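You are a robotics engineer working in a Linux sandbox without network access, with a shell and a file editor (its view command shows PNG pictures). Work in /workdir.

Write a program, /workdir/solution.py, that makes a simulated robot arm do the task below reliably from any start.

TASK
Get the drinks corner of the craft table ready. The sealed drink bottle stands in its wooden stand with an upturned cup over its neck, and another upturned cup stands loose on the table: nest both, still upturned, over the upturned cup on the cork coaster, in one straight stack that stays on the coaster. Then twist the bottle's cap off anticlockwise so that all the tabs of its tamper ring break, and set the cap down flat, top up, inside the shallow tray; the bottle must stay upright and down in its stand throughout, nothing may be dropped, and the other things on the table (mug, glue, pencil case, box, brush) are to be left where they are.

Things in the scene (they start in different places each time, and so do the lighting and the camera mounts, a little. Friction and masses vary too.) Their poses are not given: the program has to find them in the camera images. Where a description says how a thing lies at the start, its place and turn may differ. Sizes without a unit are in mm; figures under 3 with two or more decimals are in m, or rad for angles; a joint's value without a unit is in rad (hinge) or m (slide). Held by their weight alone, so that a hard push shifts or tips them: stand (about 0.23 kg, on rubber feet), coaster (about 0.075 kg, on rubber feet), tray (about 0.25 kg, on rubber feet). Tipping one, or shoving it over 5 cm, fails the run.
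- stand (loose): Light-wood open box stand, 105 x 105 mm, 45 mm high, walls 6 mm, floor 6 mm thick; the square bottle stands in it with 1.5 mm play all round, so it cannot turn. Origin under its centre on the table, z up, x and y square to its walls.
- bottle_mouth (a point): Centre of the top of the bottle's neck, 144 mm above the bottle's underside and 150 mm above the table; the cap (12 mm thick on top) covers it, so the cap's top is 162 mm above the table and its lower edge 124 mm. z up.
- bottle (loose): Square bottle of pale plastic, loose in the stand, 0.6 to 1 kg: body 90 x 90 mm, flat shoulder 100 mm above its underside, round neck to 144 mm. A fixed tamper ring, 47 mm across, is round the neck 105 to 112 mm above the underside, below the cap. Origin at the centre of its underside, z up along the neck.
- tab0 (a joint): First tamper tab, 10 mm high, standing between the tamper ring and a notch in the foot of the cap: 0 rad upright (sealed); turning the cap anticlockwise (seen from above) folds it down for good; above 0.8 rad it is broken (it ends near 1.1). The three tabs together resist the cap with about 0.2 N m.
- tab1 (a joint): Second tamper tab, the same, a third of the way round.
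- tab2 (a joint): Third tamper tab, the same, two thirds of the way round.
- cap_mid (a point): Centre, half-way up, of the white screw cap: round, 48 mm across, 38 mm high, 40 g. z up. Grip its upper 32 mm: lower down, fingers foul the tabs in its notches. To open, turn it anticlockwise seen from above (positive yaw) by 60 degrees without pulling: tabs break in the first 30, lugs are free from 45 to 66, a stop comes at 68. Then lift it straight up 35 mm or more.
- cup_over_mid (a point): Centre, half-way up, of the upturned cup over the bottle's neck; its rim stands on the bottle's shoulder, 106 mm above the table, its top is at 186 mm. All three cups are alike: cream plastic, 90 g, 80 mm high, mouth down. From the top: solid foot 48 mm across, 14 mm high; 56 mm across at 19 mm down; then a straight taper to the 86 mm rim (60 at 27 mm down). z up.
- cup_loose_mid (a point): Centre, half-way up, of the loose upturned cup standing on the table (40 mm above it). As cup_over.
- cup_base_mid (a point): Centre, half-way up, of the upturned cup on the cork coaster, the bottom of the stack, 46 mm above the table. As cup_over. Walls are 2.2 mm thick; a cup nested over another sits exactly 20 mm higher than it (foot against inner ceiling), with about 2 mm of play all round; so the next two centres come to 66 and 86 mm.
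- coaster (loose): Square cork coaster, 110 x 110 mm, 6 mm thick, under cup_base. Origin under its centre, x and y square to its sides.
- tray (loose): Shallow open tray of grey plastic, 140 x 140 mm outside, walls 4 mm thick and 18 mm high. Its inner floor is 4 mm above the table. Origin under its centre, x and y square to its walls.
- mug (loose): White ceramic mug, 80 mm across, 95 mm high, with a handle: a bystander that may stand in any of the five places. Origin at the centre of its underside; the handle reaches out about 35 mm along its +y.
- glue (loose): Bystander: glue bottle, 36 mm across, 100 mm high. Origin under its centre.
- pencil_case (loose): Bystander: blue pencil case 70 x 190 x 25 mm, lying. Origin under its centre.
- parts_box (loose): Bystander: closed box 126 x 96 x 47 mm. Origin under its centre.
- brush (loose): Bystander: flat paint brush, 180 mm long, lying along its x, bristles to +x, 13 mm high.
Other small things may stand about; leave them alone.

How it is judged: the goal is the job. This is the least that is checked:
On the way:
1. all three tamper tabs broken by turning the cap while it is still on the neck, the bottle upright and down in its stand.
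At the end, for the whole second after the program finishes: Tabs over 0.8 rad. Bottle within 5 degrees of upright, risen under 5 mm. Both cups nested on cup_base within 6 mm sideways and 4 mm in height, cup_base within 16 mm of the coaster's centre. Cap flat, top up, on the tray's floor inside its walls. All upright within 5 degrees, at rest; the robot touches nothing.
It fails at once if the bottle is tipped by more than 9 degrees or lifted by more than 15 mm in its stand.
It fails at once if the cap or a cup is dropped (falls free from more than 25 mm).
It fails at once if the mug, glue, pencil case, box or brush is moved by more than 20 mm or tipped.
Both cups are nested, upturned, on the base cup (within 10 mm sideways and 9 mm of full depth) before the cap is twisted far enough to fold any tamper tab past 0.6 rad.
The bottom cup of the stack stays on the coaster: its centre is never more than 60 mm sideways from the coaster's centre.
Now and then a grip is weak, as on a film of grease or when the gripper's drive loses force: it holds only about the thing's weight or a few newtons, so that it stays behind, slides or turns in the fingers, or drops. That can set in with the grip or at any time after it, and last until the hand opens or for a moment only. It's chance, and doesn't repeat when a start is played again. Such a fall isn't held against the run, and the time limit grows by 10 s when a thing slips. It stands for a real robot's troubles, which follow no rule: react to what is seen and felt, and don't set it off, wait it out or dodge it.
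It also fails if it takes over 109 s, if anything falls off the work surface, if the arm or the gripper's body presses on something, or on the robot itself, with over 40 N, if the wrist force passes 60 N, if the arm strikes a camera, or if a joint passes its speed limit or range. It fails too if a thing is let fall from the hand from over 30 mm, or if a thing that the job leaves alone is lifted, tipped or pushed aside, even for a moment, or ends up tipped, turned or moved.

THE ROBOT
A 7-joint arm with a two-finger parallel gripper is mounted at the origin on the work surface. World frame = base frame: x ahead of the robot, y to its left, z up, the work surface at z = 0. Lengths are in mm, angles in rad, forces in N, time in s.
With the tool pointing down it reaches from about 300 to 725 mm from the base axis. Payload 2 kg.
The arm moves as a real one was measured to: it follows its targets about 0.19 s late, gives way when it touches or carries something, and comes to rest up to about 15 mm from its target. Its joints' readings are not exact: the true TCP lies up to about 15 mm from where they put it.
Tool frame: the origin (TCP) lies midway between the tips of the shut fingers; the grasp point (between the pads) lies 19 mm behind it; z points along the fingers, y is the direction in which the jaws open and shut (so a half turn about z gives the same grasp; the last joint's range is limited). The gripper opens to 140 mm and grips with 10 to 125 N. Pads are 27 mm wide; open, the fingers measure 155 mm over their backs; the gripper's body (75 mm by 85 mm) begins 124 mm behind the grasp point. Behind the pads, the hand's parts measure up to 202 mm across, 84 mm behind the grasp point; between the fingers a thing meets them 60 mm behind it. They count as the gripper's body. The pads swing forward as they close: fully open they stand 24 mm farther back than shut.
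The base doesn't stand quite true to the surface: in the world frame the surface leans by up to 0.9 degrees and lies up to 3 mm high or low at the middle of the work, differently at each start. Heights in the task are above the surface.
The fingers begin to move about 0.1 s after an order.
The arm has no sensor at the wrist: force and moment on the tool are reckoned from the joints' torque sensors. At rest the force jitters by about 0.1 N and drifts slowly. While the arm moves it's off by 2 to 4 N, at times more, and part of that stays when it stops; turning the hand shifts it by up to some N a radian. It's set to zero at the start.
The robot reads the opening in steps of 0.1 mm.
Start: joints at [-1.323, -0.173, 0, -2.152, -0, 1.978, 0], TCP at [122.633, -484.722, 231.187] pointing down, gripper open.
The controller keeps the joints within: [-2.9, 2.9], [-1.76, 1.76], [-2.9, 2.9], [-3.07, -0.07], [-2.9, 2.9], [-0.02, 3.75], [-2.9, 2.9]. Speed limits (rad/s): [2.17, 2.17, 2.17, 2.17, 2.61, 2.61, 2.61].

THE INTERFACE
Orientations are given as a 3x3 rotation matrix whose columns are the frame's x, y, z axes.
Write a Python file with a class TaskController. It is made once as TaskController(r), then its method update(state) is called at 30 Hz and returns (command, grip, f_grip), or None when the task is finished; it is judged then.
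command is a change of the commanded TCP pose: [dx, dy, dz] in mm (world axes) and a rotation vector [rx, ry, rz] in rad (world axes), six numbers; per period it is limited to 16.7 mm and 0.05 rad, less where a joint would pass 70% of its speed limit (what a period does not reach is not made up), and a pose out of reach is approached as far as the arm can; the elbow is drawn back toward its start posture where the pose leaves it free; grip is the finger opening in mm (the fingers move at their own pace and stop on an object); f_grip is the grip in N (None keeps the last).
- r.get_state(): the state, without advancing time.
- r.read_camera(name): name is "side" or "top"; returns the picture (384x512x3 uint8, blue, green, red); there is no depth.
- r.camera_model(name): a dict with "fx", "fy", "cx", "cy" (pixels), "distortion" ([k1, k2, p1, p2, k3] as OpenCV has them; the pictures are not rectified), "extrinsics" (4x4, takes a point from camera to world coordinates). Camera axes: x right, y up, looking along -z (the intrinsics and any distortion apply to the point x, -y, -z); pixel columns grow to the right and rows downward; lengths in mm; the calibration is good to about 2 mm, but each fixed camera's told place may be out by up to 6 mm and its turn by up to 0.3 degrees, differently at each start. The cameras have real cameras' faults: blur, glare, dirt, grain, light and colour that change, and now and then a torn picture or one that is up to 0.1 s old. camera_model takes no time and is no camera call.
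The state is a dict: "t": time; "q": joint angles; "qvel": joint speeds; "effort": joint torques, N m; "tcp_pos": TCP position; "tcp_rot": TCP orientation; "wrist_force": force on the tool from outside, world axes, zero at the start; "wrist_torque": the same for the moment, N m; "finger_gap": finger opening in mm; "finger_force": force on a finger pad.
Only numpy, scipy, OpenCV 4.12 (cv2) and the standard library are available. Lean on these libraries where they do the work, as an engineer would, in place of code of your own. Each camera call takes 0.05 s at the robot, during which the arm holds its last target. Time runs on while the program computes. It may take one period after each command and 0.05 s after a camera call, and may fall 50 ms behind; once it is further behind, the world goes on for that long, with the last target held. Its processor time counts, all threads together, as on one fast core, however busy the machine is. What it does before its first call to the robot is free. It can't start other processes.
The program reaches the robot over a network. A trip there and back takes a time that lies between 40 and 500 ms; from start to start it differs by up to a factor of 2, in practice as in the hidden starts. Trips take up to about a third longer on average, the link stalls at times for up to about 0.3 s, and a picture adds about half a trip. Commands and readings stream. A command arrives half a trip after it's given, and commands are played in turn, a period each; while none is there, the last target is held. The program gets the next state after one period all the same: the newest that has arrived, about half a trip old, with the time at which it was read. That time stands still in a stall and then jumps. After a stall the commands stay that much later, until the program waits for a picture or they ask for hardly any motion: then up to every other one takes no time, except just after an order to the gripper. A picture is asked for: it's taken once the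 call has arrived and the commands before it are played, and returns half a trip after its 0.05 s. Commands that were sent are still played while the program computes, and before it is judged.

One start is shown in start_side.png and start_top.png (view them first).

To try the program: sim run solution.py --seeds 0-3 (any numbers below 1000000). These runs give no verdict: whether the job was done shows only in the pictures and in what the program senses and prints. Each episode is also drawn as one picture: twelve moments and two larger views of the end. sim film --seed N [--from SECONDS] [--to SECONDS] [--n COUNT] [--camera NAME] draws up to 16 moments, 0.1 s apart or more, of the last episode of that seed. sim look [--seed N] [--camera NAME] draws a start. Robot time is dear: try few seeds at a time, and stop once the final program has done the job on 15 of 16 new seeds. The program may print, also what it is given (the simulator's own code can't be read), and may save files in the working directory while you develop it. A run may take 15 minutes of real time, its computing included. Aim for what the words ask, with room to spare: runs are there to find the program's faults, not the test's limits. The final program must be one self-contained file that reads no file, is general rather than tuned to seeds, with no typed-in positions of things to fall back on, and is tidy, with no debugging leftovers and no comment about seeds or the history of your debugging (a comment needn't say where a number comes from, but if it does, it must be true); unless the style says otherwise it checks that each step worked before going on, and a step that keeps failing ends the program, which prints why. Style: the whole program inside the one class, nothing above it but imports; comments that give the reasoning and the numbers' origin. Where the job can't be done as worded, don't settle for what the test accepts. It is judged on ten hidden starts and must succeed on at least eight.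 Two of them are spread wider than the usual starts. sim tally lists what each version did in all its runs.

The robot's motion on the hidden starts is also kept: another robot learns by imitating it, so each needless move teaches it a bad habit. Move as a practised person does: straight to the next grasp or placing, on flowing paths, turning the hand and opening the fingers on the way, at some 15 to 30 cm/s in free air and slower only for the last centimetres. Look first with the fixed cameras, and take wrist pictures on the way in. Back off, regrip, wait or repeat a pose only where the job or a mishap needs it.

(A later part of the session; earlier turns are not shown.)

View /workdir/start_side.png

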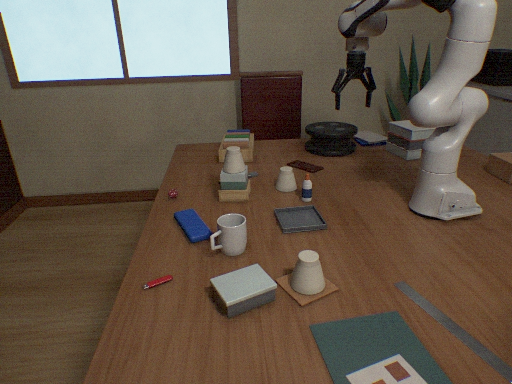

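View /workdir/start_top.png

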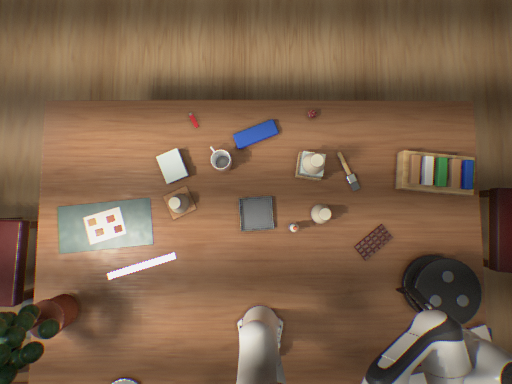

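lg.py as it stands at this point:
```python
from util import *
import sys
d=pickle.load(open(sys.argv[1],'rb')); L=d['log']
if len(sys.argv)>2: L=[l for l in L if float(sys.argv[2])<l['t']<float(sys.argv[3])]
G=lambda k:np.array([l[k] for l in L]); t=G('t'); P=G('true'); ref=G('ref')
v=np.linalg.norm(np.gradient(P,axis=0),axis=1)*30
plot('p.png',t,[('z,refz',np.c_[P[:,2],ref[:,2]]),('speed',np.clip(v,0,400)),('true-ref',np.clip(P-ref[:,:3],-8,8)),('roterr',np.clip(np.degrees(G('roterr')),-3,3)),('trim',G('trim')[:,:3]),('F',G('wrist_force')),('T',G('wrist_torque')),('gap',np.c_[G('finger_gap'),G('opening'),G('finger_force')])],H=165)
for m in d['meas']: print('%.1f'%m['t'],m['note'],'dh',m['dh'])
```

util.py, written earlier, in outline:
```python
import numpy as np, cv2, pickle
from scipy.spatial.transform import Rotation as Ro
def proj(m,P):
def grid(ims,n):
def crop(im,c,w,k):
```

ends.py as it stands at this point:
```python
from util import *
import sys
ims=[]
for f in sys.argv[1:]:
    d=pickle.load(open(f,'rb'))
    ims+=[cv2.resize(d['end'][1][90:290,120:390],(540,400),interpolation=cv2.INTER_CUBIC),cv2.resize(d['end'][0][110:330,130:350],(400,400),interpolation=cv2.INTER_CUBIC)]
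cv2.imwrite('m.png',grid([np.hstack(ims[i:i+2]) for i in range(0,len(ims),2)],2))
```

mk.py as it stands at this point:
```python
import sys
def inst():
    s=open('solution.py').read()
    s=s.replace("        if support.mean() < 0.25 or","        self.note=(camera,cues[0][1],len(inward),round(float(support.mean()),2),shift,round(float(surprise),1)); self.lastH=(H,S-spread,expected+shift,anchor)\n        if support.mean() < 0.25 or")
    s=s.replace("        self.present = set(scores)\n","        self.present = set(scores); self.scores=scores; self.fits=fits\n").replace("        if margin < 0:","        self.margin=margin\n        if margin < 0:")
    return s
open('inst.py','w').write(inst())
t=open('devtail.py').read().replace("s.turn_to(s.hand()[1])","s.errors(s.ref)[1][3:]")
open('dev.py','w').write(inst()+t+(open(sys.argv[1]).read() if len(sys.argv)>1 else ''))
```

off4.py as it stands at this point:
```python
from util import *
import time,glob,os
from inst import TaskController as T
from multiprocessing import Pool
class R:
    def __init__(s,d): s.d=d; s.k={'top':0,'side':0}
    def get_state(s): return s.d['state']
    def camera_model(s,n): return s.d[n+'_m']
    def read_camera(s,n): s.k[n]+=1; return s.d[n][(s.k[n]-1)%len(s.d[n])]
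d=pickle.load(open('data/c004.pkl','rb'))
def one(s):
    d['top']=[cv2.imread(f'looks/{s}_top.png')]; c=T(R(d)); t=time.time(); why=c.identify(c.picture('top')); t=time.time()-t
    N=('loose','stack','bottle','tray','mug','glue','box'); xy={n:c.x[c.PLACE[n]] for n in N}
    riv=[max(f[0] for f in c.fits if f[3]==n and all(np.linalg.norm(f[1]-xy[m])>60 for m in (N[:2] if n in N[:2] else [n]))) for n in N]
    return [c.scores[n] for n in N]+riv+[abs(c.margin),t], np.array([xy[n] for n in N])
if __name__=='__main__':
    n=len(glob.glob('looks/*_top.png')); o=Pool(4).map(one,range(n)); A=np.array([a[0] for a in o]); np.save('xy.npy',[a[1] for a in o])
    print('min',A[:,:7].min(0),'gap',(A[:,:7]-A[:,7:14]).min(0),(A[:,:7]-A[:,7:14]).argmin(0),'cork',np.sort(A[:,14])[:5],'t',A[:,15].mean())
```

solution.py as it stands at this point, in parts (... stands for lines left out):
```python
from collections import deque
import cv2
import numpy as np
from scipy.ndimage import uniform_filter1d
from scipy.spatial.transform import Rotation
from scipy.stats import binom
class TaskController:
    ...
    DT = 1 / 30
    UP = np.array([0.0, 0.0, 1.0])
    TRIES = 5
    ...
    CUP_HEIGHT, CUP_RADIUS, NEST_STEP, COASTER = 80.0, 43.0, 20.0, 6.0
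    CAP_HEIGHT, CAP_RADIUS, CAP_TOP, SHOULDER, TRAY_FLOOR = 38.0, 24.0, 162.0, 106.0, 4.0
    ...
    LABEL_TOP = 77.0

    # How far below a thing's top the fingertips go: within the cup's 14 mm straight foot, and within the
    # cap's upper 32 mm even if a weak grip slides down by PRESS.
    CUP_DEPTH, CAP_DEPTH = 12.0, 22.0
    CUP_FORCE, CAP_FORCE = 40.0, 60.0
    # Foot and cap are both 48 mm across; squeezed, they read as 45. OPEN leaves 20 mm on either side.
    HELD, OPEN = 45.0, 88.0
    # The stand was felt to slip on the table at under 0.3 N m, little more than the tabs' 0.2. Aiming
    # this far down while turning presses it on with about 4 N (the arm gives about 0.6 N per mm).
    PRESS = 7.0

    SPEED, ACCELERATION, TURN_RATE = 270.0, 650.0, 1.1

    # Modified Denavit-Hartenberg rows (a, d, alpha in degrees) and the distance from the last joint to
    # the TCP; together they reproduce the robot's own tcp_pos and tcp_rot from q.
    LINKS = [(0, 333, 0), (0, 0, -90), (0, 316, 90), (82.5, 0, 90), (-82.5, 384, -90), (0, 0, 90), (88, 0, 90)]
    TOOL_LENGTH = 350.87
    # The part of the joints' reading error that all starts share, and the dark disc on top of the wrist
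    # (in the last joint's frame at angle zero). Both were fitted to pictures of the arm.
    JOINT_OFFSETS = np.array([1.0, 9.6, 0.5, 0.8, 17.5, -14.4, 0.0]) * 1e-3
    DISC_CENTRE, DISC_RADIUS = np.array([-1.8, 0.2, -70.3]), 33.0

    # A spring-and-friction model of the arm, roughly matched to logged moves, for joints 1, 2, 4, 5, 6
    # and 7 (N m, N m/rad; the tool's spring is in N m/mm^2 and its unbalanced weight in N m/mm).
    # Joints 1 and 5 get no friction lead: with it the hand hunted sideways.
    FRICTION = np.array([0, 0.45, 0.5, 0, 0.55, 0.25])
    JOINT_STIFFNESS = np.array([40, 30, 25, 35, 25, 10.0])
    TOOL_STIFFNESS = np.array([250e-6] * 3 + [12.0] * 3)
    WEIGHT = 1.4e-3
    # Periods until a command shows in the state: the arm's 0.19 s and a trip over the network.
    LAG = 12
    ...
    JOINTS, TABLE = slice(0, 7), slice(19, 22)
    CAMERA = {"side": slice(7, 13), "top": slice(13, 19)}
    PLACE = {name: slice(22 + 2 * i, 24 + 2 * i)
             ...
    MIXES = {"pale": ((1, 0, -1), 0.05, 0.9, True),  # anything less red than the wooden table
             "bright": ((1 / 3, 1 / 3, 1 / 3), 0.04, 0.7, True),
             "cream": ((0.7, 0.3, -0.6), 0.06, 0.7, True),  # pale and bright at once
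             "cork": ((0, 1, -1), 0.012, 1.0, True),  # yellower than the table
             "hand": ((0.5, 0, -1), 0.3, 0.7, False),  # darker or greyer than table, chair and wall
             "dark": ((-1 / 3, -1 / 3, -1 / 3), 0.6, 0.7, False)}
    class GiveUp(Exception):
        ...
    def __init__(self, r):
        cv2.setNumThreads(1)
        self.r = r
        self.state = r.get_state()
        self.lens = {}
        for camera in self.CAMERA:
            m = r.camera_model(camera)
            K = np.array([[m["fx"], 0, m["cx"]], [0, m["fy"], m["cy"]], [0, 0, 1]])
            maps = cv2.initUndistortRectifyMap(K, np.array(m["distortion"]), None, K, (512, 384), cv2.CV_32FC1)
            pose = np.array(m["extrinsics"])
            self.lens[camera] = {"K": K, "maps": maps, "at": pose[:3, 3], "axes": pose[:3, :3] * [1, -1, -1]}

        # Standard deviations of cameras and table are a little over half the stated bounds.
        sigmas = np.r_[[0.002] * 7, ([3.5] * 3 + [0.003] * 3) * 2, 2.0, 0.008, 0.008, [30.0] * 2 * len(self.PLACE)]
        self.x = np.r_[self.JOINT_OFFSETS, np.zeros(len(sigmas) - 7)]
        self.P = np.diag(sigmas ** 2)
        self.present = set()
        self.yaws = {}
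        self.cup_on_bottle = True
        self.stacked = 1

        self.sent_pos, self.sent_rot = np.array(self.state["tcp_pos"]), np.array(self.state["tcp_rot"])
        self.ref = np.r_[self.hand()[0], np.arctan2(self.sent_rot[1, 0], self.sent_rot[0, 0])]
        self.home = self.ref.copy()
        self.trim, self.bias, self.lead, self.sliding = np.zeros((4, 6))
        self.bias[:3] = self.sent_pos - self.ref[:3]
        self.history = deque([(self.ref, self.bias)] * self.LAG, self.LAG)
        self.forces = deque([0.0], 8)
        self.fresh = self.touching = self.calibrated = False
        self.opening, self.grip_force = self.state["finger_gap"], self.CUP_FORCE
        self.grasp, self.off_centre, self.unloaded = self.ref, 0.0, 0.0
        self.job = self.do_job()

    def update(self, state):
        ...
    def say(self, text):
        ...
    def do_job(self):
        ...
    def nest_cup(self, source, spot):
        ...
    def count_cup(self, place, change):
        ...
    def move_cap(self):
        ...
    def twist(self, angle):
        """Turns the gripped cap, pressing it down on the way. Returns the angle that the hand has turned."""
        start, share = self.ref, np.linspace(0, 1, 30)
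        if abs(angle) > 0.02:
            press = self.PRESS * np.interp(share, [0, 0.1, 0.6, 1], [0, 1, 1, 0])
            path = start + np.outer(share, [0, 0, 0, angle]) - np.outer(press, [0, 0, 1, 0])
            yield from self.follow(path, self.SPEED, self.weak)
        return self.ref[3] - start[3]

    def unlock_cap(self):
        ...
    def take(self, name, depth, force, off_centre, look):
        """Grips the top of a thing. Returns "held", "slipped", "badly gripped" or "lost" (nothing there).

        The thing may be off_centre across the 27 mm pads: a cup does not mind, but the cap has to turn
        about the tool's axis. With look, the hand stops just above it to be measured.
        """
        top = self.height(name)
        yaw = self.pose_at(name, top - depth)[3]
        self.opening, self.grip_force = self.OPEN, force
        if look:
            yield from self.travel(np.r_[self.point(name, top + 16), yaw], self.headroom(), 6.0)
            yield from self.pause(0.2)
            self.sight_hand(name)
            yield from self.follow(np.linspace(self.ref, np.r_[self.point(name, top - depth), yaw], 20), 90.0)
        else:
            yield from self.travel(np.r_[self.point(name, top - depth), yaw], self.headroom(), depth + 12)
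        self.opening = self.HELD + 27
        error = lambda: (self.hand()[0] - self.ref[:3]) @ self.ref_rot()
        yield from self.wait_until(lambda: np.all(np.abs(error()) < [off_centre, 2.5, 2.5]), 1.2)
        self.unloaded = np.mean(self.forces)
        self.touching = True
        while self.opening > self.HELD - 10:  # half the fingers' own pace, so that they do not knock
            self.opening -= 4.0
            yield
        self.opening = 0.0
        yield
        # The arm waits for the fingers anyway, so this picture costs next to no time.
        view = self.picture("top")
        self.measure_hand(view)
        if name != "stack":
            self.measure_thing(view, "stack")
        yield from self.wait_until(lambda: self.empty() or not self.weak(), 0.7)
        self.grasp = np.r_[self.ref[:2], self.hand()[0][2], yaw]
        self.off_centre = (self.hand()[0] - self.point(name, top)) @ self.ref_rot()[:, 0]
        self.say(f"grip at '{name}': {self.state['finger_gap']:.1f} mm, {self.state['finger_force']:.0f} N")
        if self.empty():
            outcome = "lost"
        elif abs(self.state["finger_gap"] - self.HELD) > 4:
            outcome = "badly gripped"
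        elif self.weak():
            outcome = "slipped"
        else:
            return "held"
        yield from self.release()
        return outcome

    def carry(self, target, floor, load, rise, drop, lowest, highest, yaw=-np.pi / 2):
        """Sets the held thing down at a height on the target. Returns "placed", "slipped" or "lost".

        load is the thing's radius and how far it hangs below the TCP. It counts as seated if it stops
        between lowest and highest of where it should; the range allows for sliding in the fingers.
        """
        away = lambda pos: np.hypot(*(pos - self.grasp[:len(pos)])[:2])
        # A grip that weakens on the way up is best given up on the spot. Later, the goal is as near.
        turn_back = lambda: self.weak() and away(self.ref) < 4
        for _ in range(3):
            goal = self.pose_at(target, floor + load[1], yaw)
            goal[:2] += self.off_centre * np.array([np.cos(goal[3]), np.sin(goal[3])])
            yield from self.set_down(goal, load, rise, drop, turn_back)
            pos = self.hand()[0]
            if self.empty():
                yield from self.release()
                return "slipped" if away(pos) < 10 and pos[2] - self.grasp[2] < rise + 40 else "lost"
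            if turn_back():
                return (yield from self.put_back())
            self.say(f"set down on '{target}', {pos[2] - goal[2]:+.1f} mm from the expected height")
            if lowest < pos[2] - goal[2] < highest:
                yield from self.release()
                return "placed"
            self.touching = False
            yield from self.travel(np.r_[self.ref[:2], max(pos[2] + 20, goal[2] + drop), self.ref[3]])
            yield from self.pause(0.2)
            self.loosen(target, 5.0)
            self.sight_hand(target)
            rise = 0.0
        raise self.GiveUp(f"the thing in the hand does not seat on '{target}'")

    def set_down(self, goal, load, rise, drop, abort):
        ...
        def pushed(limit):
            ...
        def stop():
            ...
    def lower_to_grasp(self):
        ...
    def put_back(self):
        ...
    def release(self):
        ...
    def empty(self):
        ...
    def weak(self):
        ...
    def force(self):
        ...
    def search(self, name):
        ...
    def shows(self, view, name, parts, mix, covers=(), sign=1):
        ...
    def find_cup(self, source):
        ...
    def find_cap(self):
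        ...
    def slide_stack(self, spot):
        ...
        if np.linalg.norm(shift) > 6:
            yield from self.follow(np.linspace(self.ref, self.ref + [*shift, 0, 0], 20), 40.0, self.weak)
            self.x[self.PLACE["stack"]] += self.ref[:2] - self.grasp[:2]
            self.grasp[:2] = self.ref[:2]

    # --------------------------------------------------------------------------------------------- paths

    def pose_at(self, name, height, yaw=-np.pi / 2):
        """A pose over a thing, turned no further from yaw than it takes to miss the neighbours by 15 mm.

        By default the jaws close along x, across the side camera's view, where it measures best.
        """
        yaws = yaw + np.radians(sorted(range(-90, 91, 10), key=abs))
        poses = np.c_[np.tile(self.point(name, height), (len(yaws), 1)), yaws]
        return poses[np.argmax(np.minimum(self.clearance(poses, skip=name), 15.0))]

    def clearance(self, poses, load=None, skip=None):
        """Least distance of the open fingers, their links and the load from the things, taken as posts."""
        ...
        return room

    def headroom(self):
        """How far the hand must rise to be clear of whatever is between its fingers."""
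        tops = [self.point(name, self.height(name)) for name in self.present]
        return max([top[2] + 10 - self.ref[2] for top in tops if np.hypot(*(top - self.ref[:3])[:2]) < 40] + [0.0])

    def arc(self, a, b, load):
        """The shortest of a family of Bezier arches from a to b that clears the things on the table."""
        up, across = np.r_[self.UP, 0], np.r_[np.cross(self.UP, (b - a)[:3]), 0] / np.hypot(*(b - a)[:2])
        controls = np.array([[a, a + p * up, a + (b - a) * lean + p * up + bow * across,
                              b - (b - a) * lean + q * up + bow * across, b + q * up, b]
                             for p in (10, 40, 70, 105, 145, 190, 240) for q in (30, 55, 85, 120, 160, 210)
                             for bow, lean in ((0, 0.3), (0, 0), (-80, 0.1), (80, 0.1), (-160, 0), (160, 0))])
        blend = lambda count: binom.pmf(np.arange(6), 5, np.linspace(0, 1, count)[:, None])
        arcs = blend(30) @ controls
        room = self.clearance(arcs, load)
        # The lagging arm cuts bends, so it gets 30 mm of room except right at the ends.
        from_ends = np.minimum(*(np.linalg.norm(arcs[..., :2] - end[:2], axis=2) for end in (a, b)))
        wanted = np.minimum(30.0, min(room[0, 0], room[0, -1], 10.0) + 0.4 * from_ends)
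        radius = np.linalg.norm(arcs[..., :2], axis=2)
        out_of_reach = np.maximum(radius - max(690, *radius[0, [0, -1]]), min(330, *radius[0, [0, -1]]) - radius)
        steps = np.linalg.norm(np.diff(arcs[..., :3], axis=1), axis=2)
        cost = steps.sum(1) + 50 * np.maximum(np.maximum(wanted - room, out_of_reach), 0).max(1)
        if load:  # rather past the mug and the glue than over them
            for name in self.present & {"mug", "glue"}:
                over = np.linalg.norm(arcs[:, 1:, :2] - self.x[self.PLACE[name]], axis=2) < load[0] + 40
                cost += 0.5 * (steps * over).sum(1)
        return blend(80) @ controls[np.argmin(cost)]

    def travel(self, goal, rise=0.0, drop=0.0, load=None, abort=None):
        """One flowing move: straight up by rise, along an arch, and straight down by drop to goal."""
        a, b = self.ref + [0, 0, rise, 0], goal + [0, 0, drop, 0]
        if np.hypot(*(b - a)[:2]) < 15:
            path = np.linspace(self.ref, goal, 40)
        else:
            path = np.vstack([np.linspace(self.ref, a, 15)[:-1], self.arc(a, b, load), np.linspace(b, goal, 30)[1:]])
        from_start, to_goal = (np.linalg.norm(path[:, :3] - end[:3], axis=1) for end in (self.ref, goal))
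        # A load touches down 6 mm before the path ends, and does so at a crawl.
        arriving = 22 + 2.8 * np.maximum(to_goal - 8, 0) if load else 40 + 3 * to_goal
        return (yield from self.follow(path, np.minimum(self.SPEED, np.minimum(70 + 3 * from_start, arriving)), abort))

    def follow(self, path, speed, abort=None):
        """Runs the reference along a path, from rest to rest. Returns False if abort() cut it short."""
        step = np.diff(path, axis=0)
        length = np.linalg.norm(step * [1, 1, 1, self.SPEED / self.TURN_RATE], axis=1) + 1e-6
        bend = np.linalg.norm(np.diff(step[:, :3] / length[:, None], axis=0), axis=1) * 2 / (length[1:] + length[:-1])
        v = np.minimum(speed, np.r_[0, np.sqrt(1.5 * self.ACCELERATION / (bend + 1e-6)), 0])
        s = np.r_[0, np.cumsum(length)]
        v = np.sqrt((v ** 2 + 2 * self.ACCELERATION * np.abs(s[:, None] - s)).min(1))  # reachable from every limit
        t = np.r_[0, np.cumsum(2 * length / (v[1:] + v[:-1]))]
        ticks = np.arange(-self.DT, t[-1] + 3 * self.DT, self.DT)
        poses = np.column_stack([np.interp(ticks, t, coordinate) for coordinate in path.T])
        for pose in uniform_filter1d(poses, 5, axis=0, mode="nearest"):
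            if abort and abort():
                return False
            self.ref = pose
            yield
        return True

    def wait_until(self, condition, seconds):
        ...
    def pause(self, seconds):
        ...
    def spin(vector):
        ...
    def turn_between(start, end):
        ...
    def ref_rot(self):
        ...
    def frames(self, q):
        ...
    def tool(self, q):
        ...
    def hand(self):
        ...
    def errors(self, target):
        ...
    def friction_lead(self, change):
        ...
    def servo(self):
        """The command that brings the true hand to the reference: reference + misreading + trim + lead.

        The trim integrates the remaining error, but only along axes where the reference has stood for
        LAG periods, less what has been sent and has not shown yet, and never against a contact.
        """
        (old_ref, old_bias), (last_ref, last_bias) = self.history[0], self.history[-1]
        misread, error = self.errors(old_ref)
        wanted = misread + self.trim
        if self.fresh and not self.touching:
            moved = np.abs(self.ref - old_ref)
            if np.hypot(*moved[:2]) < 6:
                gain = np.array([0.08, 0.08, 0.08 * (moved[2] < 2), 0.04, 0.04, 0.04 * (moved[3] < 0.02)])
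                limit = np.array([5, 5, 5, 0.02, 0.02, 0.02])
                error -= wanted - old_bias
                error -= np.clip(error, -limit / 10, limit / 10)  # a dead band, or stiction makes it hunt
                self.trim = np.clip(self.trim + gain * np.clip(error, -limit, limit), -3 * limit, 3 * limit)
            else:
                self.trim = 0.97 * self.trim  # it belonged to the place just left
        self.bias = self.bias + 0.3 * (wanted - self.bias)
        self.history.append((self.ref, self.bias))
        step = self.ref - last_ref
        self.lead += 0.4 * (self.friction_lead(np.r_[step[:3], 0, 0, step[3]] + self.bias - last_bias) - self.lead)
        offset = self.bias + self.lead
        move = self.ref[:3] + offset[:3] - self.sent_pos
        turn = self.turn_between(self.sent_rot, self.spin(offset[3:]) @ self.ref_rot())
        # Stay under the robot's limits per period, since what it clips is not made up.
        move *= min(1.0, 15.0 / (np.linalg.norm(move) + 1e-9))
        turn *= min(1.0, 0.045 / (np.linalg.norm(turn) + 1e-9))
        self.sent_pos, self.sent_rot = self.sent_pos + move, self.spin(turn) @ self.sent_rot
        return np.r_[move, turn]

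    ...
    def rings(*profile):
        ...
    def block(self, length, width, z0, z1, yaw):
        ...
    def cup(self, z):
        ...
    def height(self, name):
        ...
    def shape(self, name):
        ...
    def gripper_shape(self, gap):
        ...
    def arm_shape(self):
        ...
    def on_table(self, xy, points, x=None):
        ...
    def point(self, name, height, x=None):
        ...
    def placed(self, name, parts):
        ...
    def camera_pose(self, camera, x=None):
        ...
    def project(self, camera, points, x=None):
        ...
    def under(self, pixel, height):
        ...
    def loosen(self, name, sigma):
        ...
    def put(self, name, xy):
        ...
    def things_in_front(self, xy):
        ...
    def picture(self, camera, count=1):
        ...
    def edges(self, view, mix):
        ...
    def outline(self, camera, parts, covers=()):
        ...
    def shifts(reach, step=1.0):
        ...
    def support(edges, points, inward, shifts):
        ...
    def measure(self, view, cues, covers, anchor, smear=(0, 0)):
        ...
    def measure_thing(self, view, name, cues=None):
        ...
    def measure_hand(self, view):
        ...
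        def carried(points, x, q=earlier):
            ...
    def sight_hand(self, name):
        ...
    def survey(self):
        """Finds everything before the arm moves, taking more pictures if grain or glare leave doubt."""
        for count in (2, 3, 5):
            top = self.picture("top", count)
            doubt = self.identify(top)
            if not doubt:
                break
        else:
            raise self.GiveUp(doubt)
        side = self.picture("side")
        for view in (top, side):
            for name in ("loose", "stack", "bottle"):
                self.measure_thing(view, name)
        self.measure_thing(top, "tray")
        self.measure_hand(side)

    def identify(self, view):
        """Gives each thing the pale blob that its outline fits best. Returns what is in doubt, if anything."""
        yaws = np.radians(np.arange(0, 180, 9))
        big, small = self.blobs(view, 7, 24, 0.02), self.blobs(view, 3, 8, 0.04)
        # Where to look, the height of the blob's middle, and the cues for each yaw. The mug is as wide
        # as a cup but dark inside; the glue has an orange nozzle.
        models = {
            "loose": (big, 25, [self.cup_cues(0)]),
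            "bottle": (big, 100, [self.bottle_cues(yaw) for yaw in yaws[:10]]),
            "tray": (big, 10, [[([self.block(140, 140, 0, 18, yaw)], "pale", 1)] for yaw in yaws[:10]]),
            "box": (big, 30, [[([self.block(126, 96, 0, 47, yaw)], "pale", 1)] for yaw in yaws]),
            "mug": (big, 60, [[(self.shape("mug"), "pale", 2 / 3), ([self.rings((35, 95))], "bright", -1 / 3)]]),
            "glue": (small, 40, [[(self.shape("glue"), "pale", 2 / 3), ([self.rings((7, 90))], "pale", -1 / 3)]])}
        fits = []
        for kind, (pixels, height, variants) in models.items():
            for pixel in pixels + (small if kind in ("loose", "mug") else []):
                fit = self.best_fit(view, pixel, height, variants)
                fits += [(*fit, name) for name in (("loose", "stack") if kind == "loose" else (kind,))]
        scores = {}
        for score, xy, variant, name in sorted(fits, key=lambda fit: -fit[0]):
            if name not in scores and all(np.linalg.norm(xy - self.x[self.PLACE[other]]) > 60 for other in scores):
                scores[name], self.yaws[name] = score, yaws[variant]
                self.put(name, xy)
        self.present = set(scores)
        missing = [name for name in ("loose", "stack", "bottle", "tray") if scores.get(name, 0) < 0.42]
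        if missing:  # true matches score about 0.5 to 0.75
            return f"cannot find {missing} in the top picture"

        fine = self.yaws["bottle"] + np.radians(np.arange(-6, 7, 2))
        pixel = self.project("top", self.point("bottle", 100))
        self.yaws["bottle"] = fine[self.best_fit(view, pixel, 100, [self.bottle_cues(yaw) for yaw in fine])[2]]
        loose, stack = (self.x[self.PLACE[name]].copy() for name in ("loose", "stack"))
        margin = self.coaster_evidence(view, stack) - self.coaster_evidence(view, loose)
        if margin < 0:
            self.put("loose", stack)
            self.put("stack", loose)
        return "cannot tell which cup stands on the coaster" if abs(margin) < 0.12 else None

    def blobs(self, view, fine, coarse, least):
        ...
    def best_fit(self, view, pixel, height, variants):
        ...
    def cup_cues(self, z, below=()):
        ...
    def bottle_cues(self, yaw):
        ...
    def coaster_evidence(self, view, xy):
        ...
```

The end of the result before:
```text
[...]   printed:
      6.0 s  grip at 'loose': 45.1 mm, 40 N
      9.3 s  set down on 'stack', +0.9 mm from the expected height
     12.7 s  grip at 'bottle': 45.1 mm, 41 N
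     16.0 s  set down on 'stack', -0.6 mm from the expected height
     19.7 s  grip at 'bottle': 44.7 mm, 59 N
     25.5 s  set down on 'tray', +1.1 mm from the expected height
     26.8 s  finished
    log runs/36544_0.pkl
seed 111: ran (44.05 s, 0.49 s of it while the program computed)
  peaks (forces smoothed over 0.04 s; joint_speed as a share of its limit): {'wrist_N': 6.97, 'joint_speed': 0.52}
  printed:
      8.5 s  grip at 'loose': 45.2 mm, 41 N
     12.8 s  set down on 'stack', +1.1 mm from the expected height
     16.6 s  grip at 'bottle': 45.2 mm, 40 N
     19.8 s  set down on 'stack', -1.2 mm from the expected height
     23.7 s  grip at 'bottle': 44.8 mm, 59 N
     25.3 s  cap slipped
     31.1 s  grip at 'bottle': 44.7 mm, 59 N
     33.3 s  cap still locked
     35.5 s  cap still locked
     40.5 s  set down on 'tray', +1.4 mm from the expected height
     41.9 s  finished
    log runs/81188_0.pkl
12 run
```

```bash
cd /workdir; python3 lg.py runs/81188_0.pkl 22 42 | tail -5; cat > slips.py <<'E'
from util import *
import glob,sys
for f in sys.argv[1:]:
    d=pickle.load(open(f,'rb')); L=d['log']; t0=None; out=[]
    if any('TEST' in s for t,s in d['says']): continue
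    for i,l in enumerate(L):
        if l['opening']>0: t0=None; continue
        if t0 is None and l['finger_force']>30: t0=l['t']; F=l['finger_force']; seen=0
        if t0 and l['finger_force']<.75*F and not seen: seen=1; print(f,'t %.1f after %.2f'%(l['t'],l['t']-t0),np.array([m['finger_force'] for m in L[i-1:i+12]]).round())
E
python3 slips.py runs/*.pkl
cat > ends.py <<'E'
from util import *
import sys
ims=[]
for f in sys.argv[1:]:
    d=pickle.load(open(f,'rb')); x=d['x']; row=[]
    for n,k,P,w in(('side',0,[*x[24:26],55],62),('top',1,[*x[24:26],30],45),('side',0,[*x[26:28],80],76),('side',0,[*x[28:30],15],66)):
        im=d['end'][k]; im=np.clip(im*(125/np.median(im[150:300,180:330,2])),0,255).astype(np.uint8); row.append(crop(im,proj(d[n+'_m'],P)[0],w,232.5/w)[0])
    row=np.hstack(row); cv2.putText(row,f[5:10],(2,14),0,.5,(0,255,0)); ims.append(row)
cv2.imwrite('m.png',grid(ims,2))
E
python3 ends.py $(grep -o 'runs/.*pkl' b1.txt)
```

View /workdir/p.png

View /workdir/m.png

```text
16.6 ('top', 'pale', 145, 0.61, array([-0.06, -0.31]), 0.4) dh [ 0. -0.  0.]
23.7 ('top', 'dark', 85, 0.71, array([ 0.  , -0.06]), 0.0) dh [0.   0.02 0.  ]
23.7 ('top', 'pale', 164, 0.62, array([ 0.06, -0.25]), 0.2) dh [ 0. -0.  0.]
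31.1 ('top', 'dark', 85, 0.71, array([0.  , 0.06]), 0.0) dh [-0.   -0.01 -0.  ]
31.1 ('top', 'pale', 164, 0.62, array([0., 0.]), 0.0) dh [0. 0. 0.]
runs/46776_0.pkl t 12.0 after 2.69 [40. 19. 11.  9.  8. 43. 43. 43. 43. 43. 43. 43. 43.]
runs/48910_0.pkl t 22.0 after 0.03 [60. 31. 18. 17. 17. 16. 16. 16. 16. 16. 16. 16. 16.]
runs/49769_0.pkl t 7.1 after 0.05 [41. 17.  3.  3.  3.  2.  2.  2.  2.  2.  2.  2.  2.]
runs/49769_0.pkl t 17.1 after 0.08 [40. 17.  8.  6.  5.  5.  5.  5.  5.  5.  5.  5.  5.]
runs/50985_0.pkl t 22.4 after 0.17 [60. 26. 11.  5.  4.  3.  3.  3.  3.  3.  3.  3.  3.]
runs/57585_0.pkl t 8.4 after 0.22 [41. 19. 14. 13. 13. 13. 12. 12. 12. 12. 12. 12. 12.]
runs/77164_0.pkl t 21.9 after 0.05 [60. 26.  8.  7.  7.  7.  7.  7.  7.  7.  7.  7.  7.]
runs/81188_0.pkl t 24.7 after 0.94 [45. 14.  4.  3.  3.  3.  3.  3.  3.  3.  3.  3.  3.]
```

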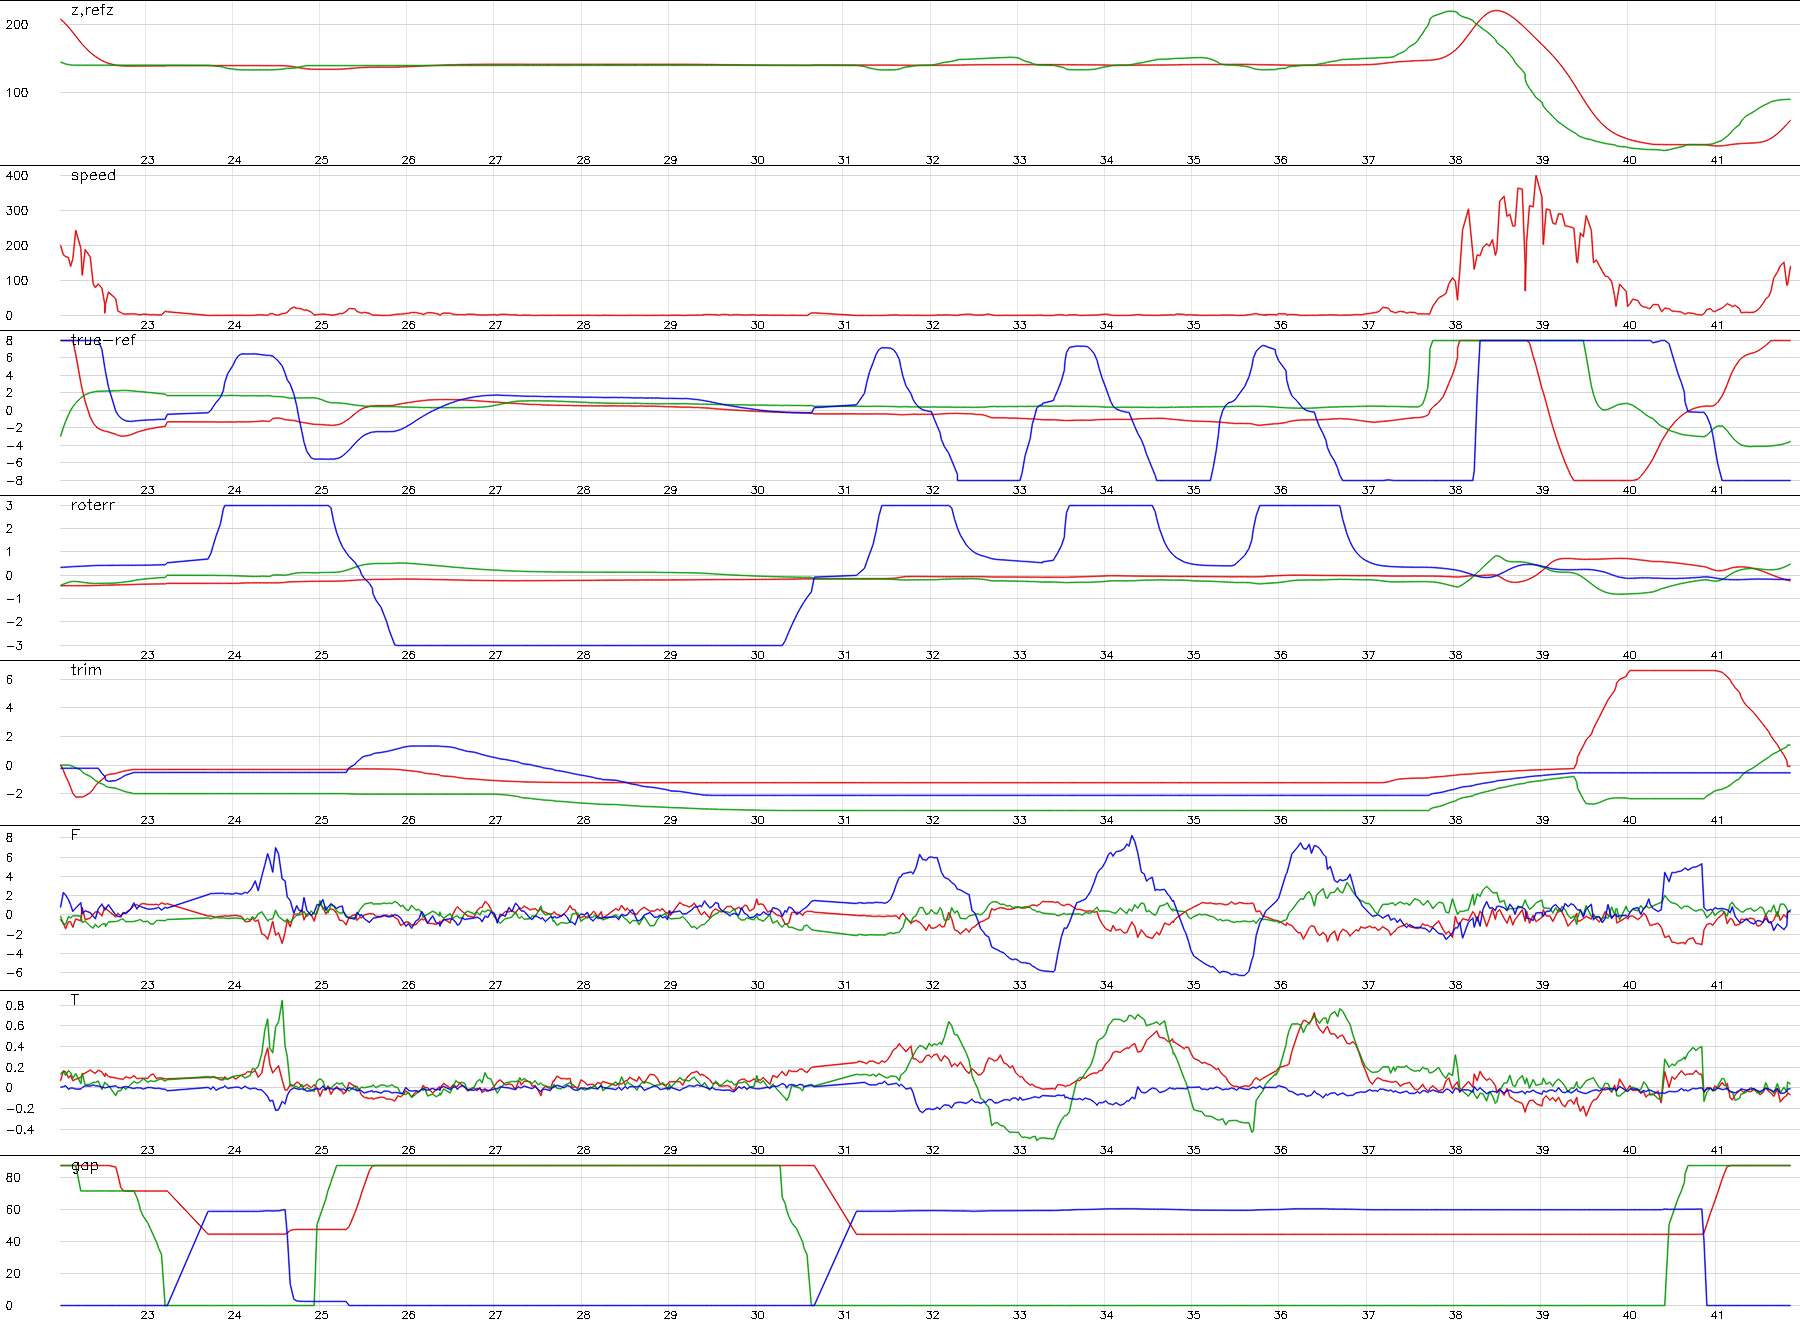

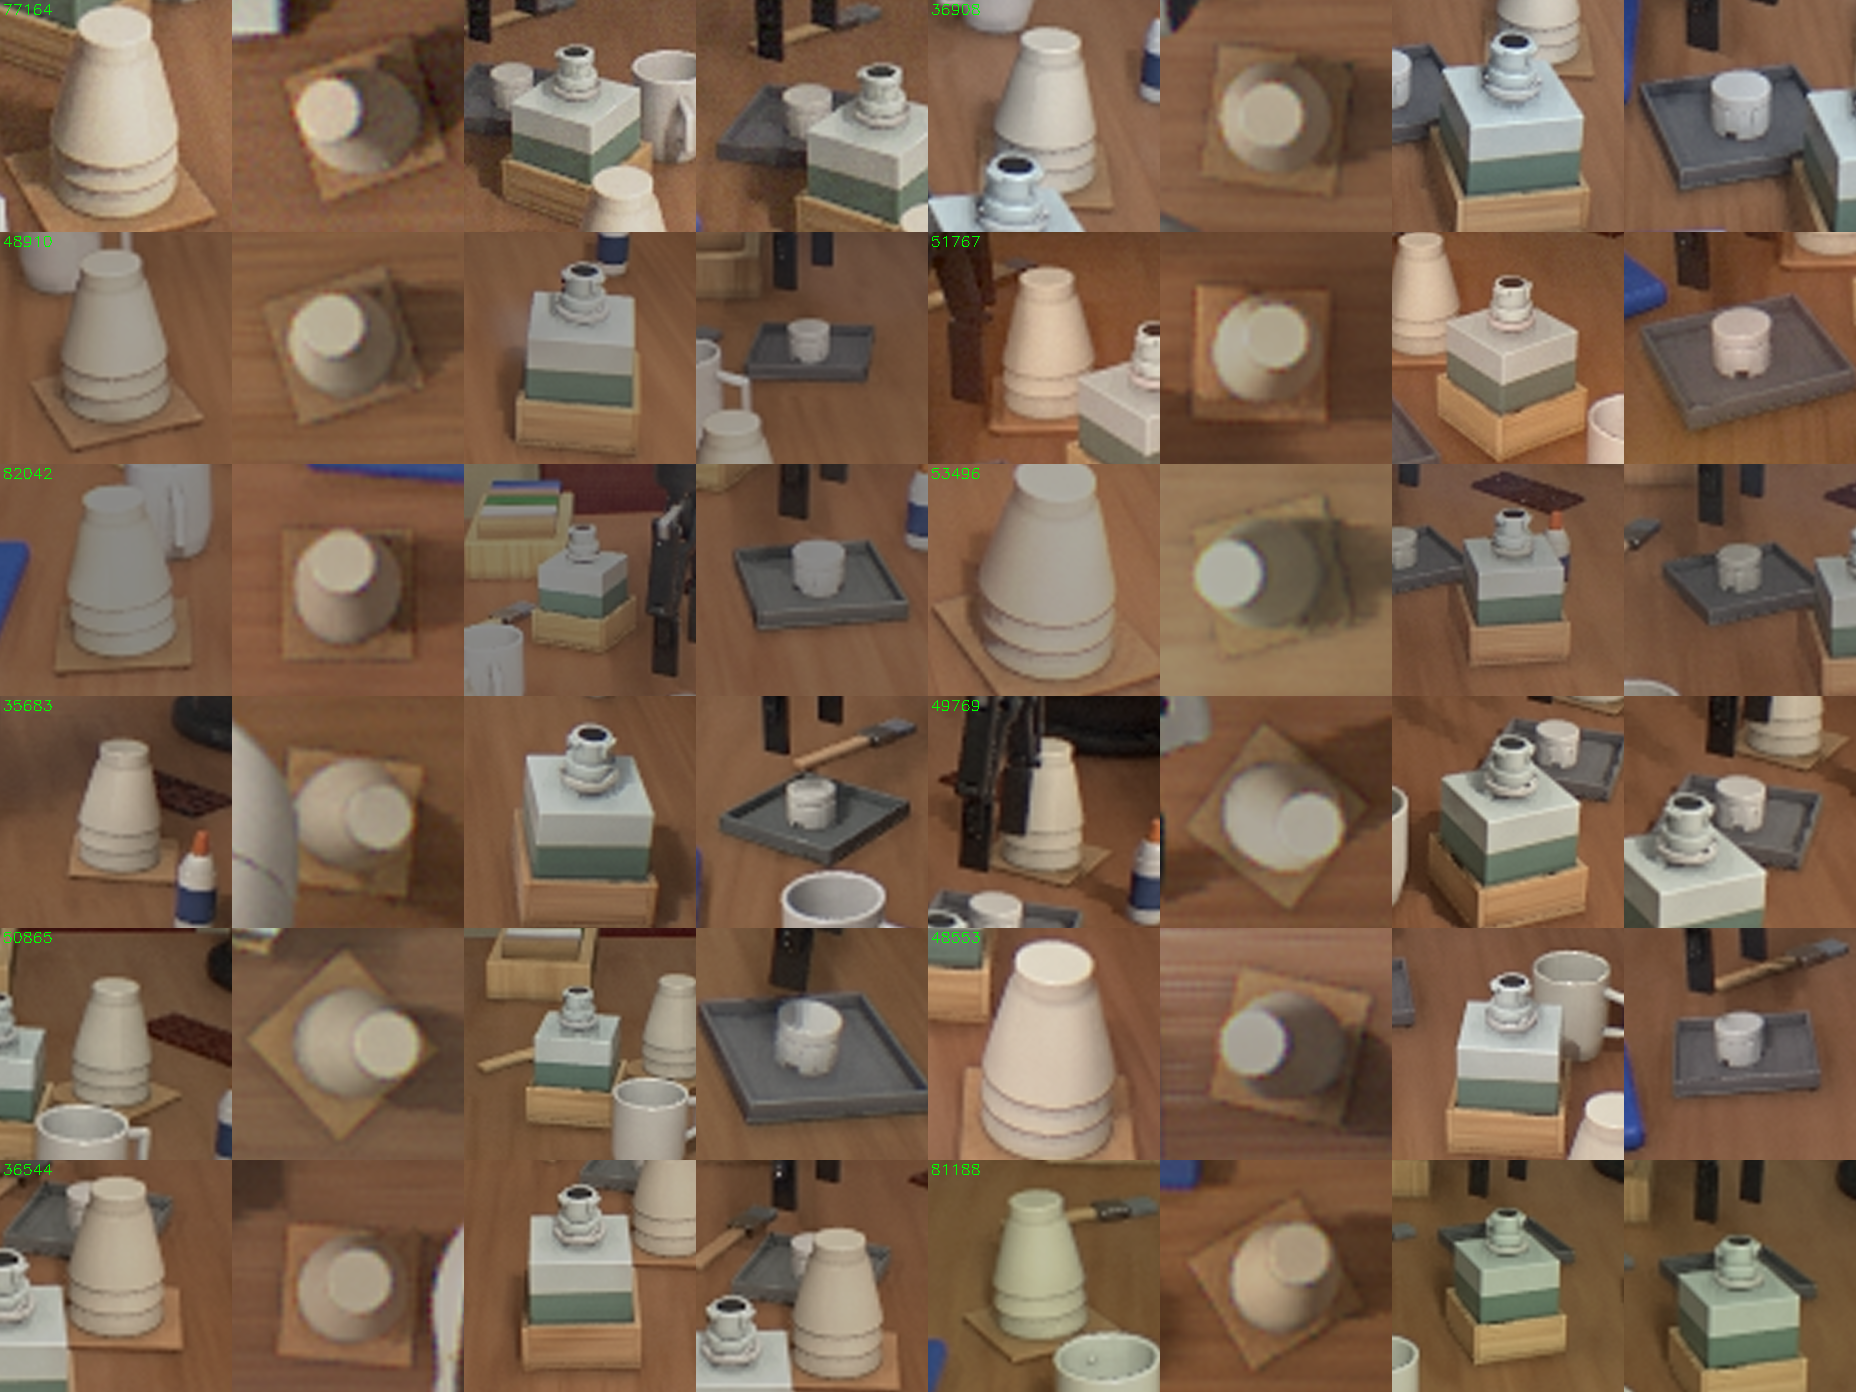

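```bash
cd /workdir; python3 - <<'E'
s=open('solution.py').read()
def R(a,b):
    global s
    assert s.count(a)==1,a
    s=s.replace(a,b)
R('''    # The stand was felt to slip on the table at under 0.3 N m, little more than the tabs' 0.2. Aiming
    # this far down while turning presses it on with about 4 N (the arm gives about 0.6 N per mm).''','''    # The stand can slip on the table at about 0.3 N m (measured), little more than the tabs' 0.2. Aiming
    # this far down while turning presses it on with some 4 N, as the arm's spring is about 0.6 N per mm.''')
R("    # Joints 1 and 5 get no friction lead: with it the hand hunted sideways.","    # Joints 1 and 5 hardly move in a descent, where a friction lead only makes the hand hunt sideways.")
R("are a little over half the stated bounds","are a half to two thirds of the stated bounds")
R('''    SPEED, ACCELERATION, TURN_RATE = 270.0, 650.0, 1.1
''','''    # A person's pace in free air (mm/s, mm/s^2), and rates in rad/s that stay under the robot's own
    # limits of 0.05 rad a period and 70% of a joint's top speed.
    SPEED, ACCELERATION, TURN_RATE, ELBOW_RATE = 270.0, 650.0, 1.1, 1.25
''')
R('''Returns the angle that the hand has turned."""''','''Returns the most that the cap can have turned."""''')
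R('''            yield from self.follow(path, self.SPEED, self.weak)
        return''','''            if not (yield from self.follow(path, self.SPEED, self.weak)):
                # The lagging hand turns on, but a weak grip cannot take the cap along against its tabs.
                turned = self.ref[3] - start[3] - self.errors(self.ref)[1][5]
                if abs(turned) < np.radians(22):
                    return turned
        return''')
R('''        yaw = self.pose_at(name, top - depth)[3]
''','''        again = np.hypot(*(self.point(name, top) - self.ref[:3])[:2]) < 40
        yaw = self.pose_at(name, top - depth, self.ref[3] if again else self.USUAL_YAW)[3]
''')
R('''        yield from self.wait_until(lambda: np.all(np.abs(error()) < [off_centre, 2.5, 2.5]), 1.2)
''','''        if not (yield from self.wait_until(lambda: np.linalg.norm(error()) < 10, 3.0)):
            raise self.GiveUp(f"the hand does not get to '{name}'")
        yield from self.wait_until(lambda: np.all(np.abs(error()) < [off_centre, 2.5, 2.5]), 1.0)
''')
R("highest, yaw=-np.pi / 2):","highest, yaw=USUAL_YAW):")
R('''    def pose_at(self, name, height, yaw=-np.pi / 2):
        """A pose over a thing, turned no further from yaw than it takes to miss the neighbours by 15 mm.

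        By default the jaws close along x, across the side camera's view, where it measures best.
        """
''','''    def pose_at(self, name, height, yaw):
        """A pose over a thing, turned no further from yaw than it takes to miss the neighbours by 15 mm."""
''')
R('''    HELD, OPEN = 45.0, 88.0
''','''    HELD, OPEN = 45.0, 88.0
    # The jaws usually close along x, across the side camera's view, where it measures best.
    USUAL_YAW = -np.pi / 2
''')
R('''        radius = np.linalg.norm(arcs[..., :2], axis=2)
        out_of_reach = np.maximum(radius - max(690, *radius[0, [0, -1]]), min(330, *radius[0, [0, -1]]) - radius)
''','''        stretch = self.stretch(arcs)  # the arm is straight at 719 mm and folded at about 200
        ends = stretch[0, [0, -1]]
        out_of_reach = np.maximum(stretch - max(700, *ends), min(260, *ends) - stretch)
''')
R('''    def arc(self, a, b, load):''','''    def stretch(self, poses):
        """Distance from the shoulder to the wrist."""
        return np.hypot(np.linalg.norm(poses[..., :2], axis=-1) - self.LINKS[6][0],
                        poses[..., 2] + self.TOOL_LENGTH - self.LINKS[0][1])

    def arc(self, a, b, load):''')
R('''        from_start, to_goal = (np.linalg.norm(path[:, :3] - end[:3], axis=1) for end in (self.ref, goal))
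''','''        from_start, to_goal = (self.distance(path - end) for end in (self.ref, goal))
''')
R('''        length = np.linalg.norm(step * [1, 1, 1, self.SPEED / self.TURN_RATE], axis=1) + 1e-6
''','''        length = self.distance(step) + 1e-6
''')
R('''        v = np.minimum(speed, np.r_[0, np.sqrt(1.5 * self.ACCELERATION / (bend + 1e-6)), 0])
''','''        # Near full stretch the elbow has to turn fast for little progress (law of cosines).
        upper, fore = np.hypot(*self.LINKS[3][:1], self.LINKS[2][1]), np.hypot(*self.LINKS[4][:2])
        elbow = np.arccos(np.clip((self.stretch(path) ** 2 - upper ** 2 - fore ** 2) / (2 * upper * fore), -1, 1))
        v = np.minimum(np.sqrt(1.5 * self.ACCELERATION / (bend + 1e-6)),
                       self.ELBOW_RATE * length[1:] / (np.abs(np.diff(elbow))[1:] + 1e-9))
        v = np.minimum(speed, np.r_[0, v, 0])
''')
R("np.hypot(*self.LINKS[3][:1], self.LINKS[2][1]), np.hypot(*self.LINKS[4][:2])","np.hypot(self.LINKS[3][0], self.LINKS[2][1]), np.hypot(*self.LINKS[4][:2])")
R('''    def follow(self, path''','''    def distance(self, steps):
        """Lengths of steps in [x, y, z, yaw], a turn counting as the travel that takes as long."""
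        return np.linalg.norm(steps * [1, 1, 1, self.SPEED / self.TURN_RATE], axis=1)

    def follow(self, path''')
R('''                self.trim = np.clip(self.trim + gain * np.clip(error, -limit, limit), -3 * limit, 3 * limit)
''','''                trim = self.trim + gain * np.clip(error, -limit, limit)
                self.trim = np.clip(trim, -3 * limit, 3 * limit)
                # The arm rests within 15 mm of its target; any more is a command that the robot cut short.
                self.sent_pos = self.sent_pos - (trim - self.trim)[:3]
''')
R('''        for count in (2, 3, 5):
            top = self.picture("top", count)
            doubt = self.identify(top)
''','''        # True outlines score about 0.5 to 0.75, and a coaster leads bare table by 0.3 or more. The best
        # picture that can be had is allowed to fall well short of that.
        for count, least_score, least_lead in ((2, 0.45, 0.2), (3, 0.42, 0.12), (5, 0.33, 0.04)):
            top = self.picture("top", count)
            doubt = self.identify(top, least_score, least_lead)
''')
R("def identify(self, view):","def identify(self, view, least_score, least_lead):")
R("scores.get(name, 0) < 0.42]\n        if missing:  # true matches score about 0.5 to 0.75","scores.get(name, 0) < least_score]\n        if missing:")
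R("abs(margin) < 0.12","abs(margin) < least_lead")
open('solution.py','w').write(s)
E
python3 mk.py; sed -i "s/c.identify(c.picture('top'))/c.identify(c.picture('top'),.1,.1)/" off4.py
for s in $(seq 72 199); do p=$(sim look --seed $s --camera top | awk '{print $2}'); mv $p looks/${s}_top.png; done; OMP_NUM_THREADS=1 python3 off4.py
cat > plan.py <<'E'
from off4 import *
import sys
XY=np.load('xy.npy'); N=('loose','stack','bottle','tray','mug','glue','box')
print('r range',np.linalg.norm(XY,axis=2).min(0),np.linalg.norm(XY,axis=2).max(0))
def one(i):
    c=T(R(d)); c.present=set(N); rep=[]
    for n,p in zip(N,XY[i]): c.x[c.PLACE[n]]=p
    def go(goal,rise,drop,load,skip):
        P=[c.ref]
        for _ in c.travel(goal,rise,drop,load): P.append(c.ref)
        P=np.array(P+[P[-1]]*15); F=P.copy()
        for k in range(1,len(P)): F[k]=F[k-1]+(P[k]-F[k-1])*.16
        far=np.minimum(np.linalg.norm(F[:,:2]-P[0,:2],axis=1),np.linalg.norm(F[:,:2]-P[-1,:2],axis=1))>14
        rep.append([c.clearance(F[far],load).min(),c.clearance(P[-1:],skip=skip)[0],np.degrees(goal[3]),len(P)/30-.5,P[:,2].max(),c.stretch(P).max(),np.linalg.norm(np.diff(P[:,:3],axis=0),axis=1).sum()/np.linalg.norm(P[-1,:3]-P[0,:3])])
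    for src in('loose','bottle'):
        top=c.height(src); g=c.pose_at(src,top-12,c.USUAL_YAW); go(g,c.headroom(),24,None,src); c.count_cup(src,-1)
        go(c.pose_at('stack',6+20*c.stacked+68,c.USUAL_YAW),58 if src=='bottle' else 10,72,(43,68),'stack'); c.stacked+=1
    go(c.pose_at('bottle',140,c.USUAL_YAW),c.headroom(),34,None,'bottle'); c.ref=c.ref+[0,0,10,1.03]
    go(c.pose_at('tray',20,c.ref[3]),35,35,(24,16),'tray')
    return rep
A=np.array(Pool(4).map(one,range(len(XY))))
for j,n in enumerate(['path clear','end clear','yaw','T','zmax','stretch','detour']): print(n,'min',A[...,j].min(0),A[...,j].argmin(0),'med',np.median(A[...,j],0),'max',A[...,j].max(0))
E
OMP_NUM_THREADS=1 python3 plan.py
```

```text
min [0.39 0.36 0.23 0.53 0.3  0.36 0.39] gap [-0.01 -0.04 -0.19  0.11 -0.08  0.03 -0.11] [158 158 127  88 156 177 182] cork [0.08 0.08 0.11 0.19 0.21] t 0.29638662457466125
r range [400.69 407.8  427.08 399.57 402.11 272.69 627.99] [733.04 819.23 807.15 740.08 760.09 645.28 877.31]
path clear min [ 7.57  3.67 13.58  7.76 13.19 15.09] [190  64 182 127 132 127] med [19.01 17.85 19.42 16.57 17.5  24.82] max [42.64 30.92 24.86 22.25 24.84 29.6 ]
end clear min [15.02 15.32 68.   18.6  40.   15.46] [ 51   0 182 182  55  77] med [ 50.    75.31 106.3   77.    93.    73.51] max [215.85 180.31 210.82 180.31 210.82 227.  ]
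yaw min [-170.    -90.    -90.    -90.    -90.    -60.99] [ 93   1   0   0   0 198] med [-90.   -90.   -90.   -90.   -90.   -30.99] max [-40.   -50.   -90.   -90.   -90.    -0.99]
T min [2.07 2.73 1.9  2.87 1.83 2.87] [ 11 114 182  33 182  20] med [3.42 3.33 2.27 3.33 2.3  3.13] max [4.6  4.97 3.97 5.03 4.   4.57]
zmax min [225.36 185.4  219.82 267.   192.09 209.94] [ 11 130 182 182  68  79] med [225.68 198.16 225.28 273.5  201.53 219.08] max [268.73 337.73 241.77 276.44 208.95 246.51]
stretch min [472.89 407.27 437.51 456.35 427.79 417.06] [134  86 132 173 173 154] med [492.34 580.39 572.27 592.95 570.14 567.96] max [653.77 753.29 750.48 761.44 746.68 746.95]
detour min [1.03 1.19 1.09 1.2  1.1  1.14] [104  10 163 163 163 115] med [1.04 1.53 1.28 1.59 1.28 1.44] max [1.14 2.64 1.69 2.22 1.73 1.77]
```

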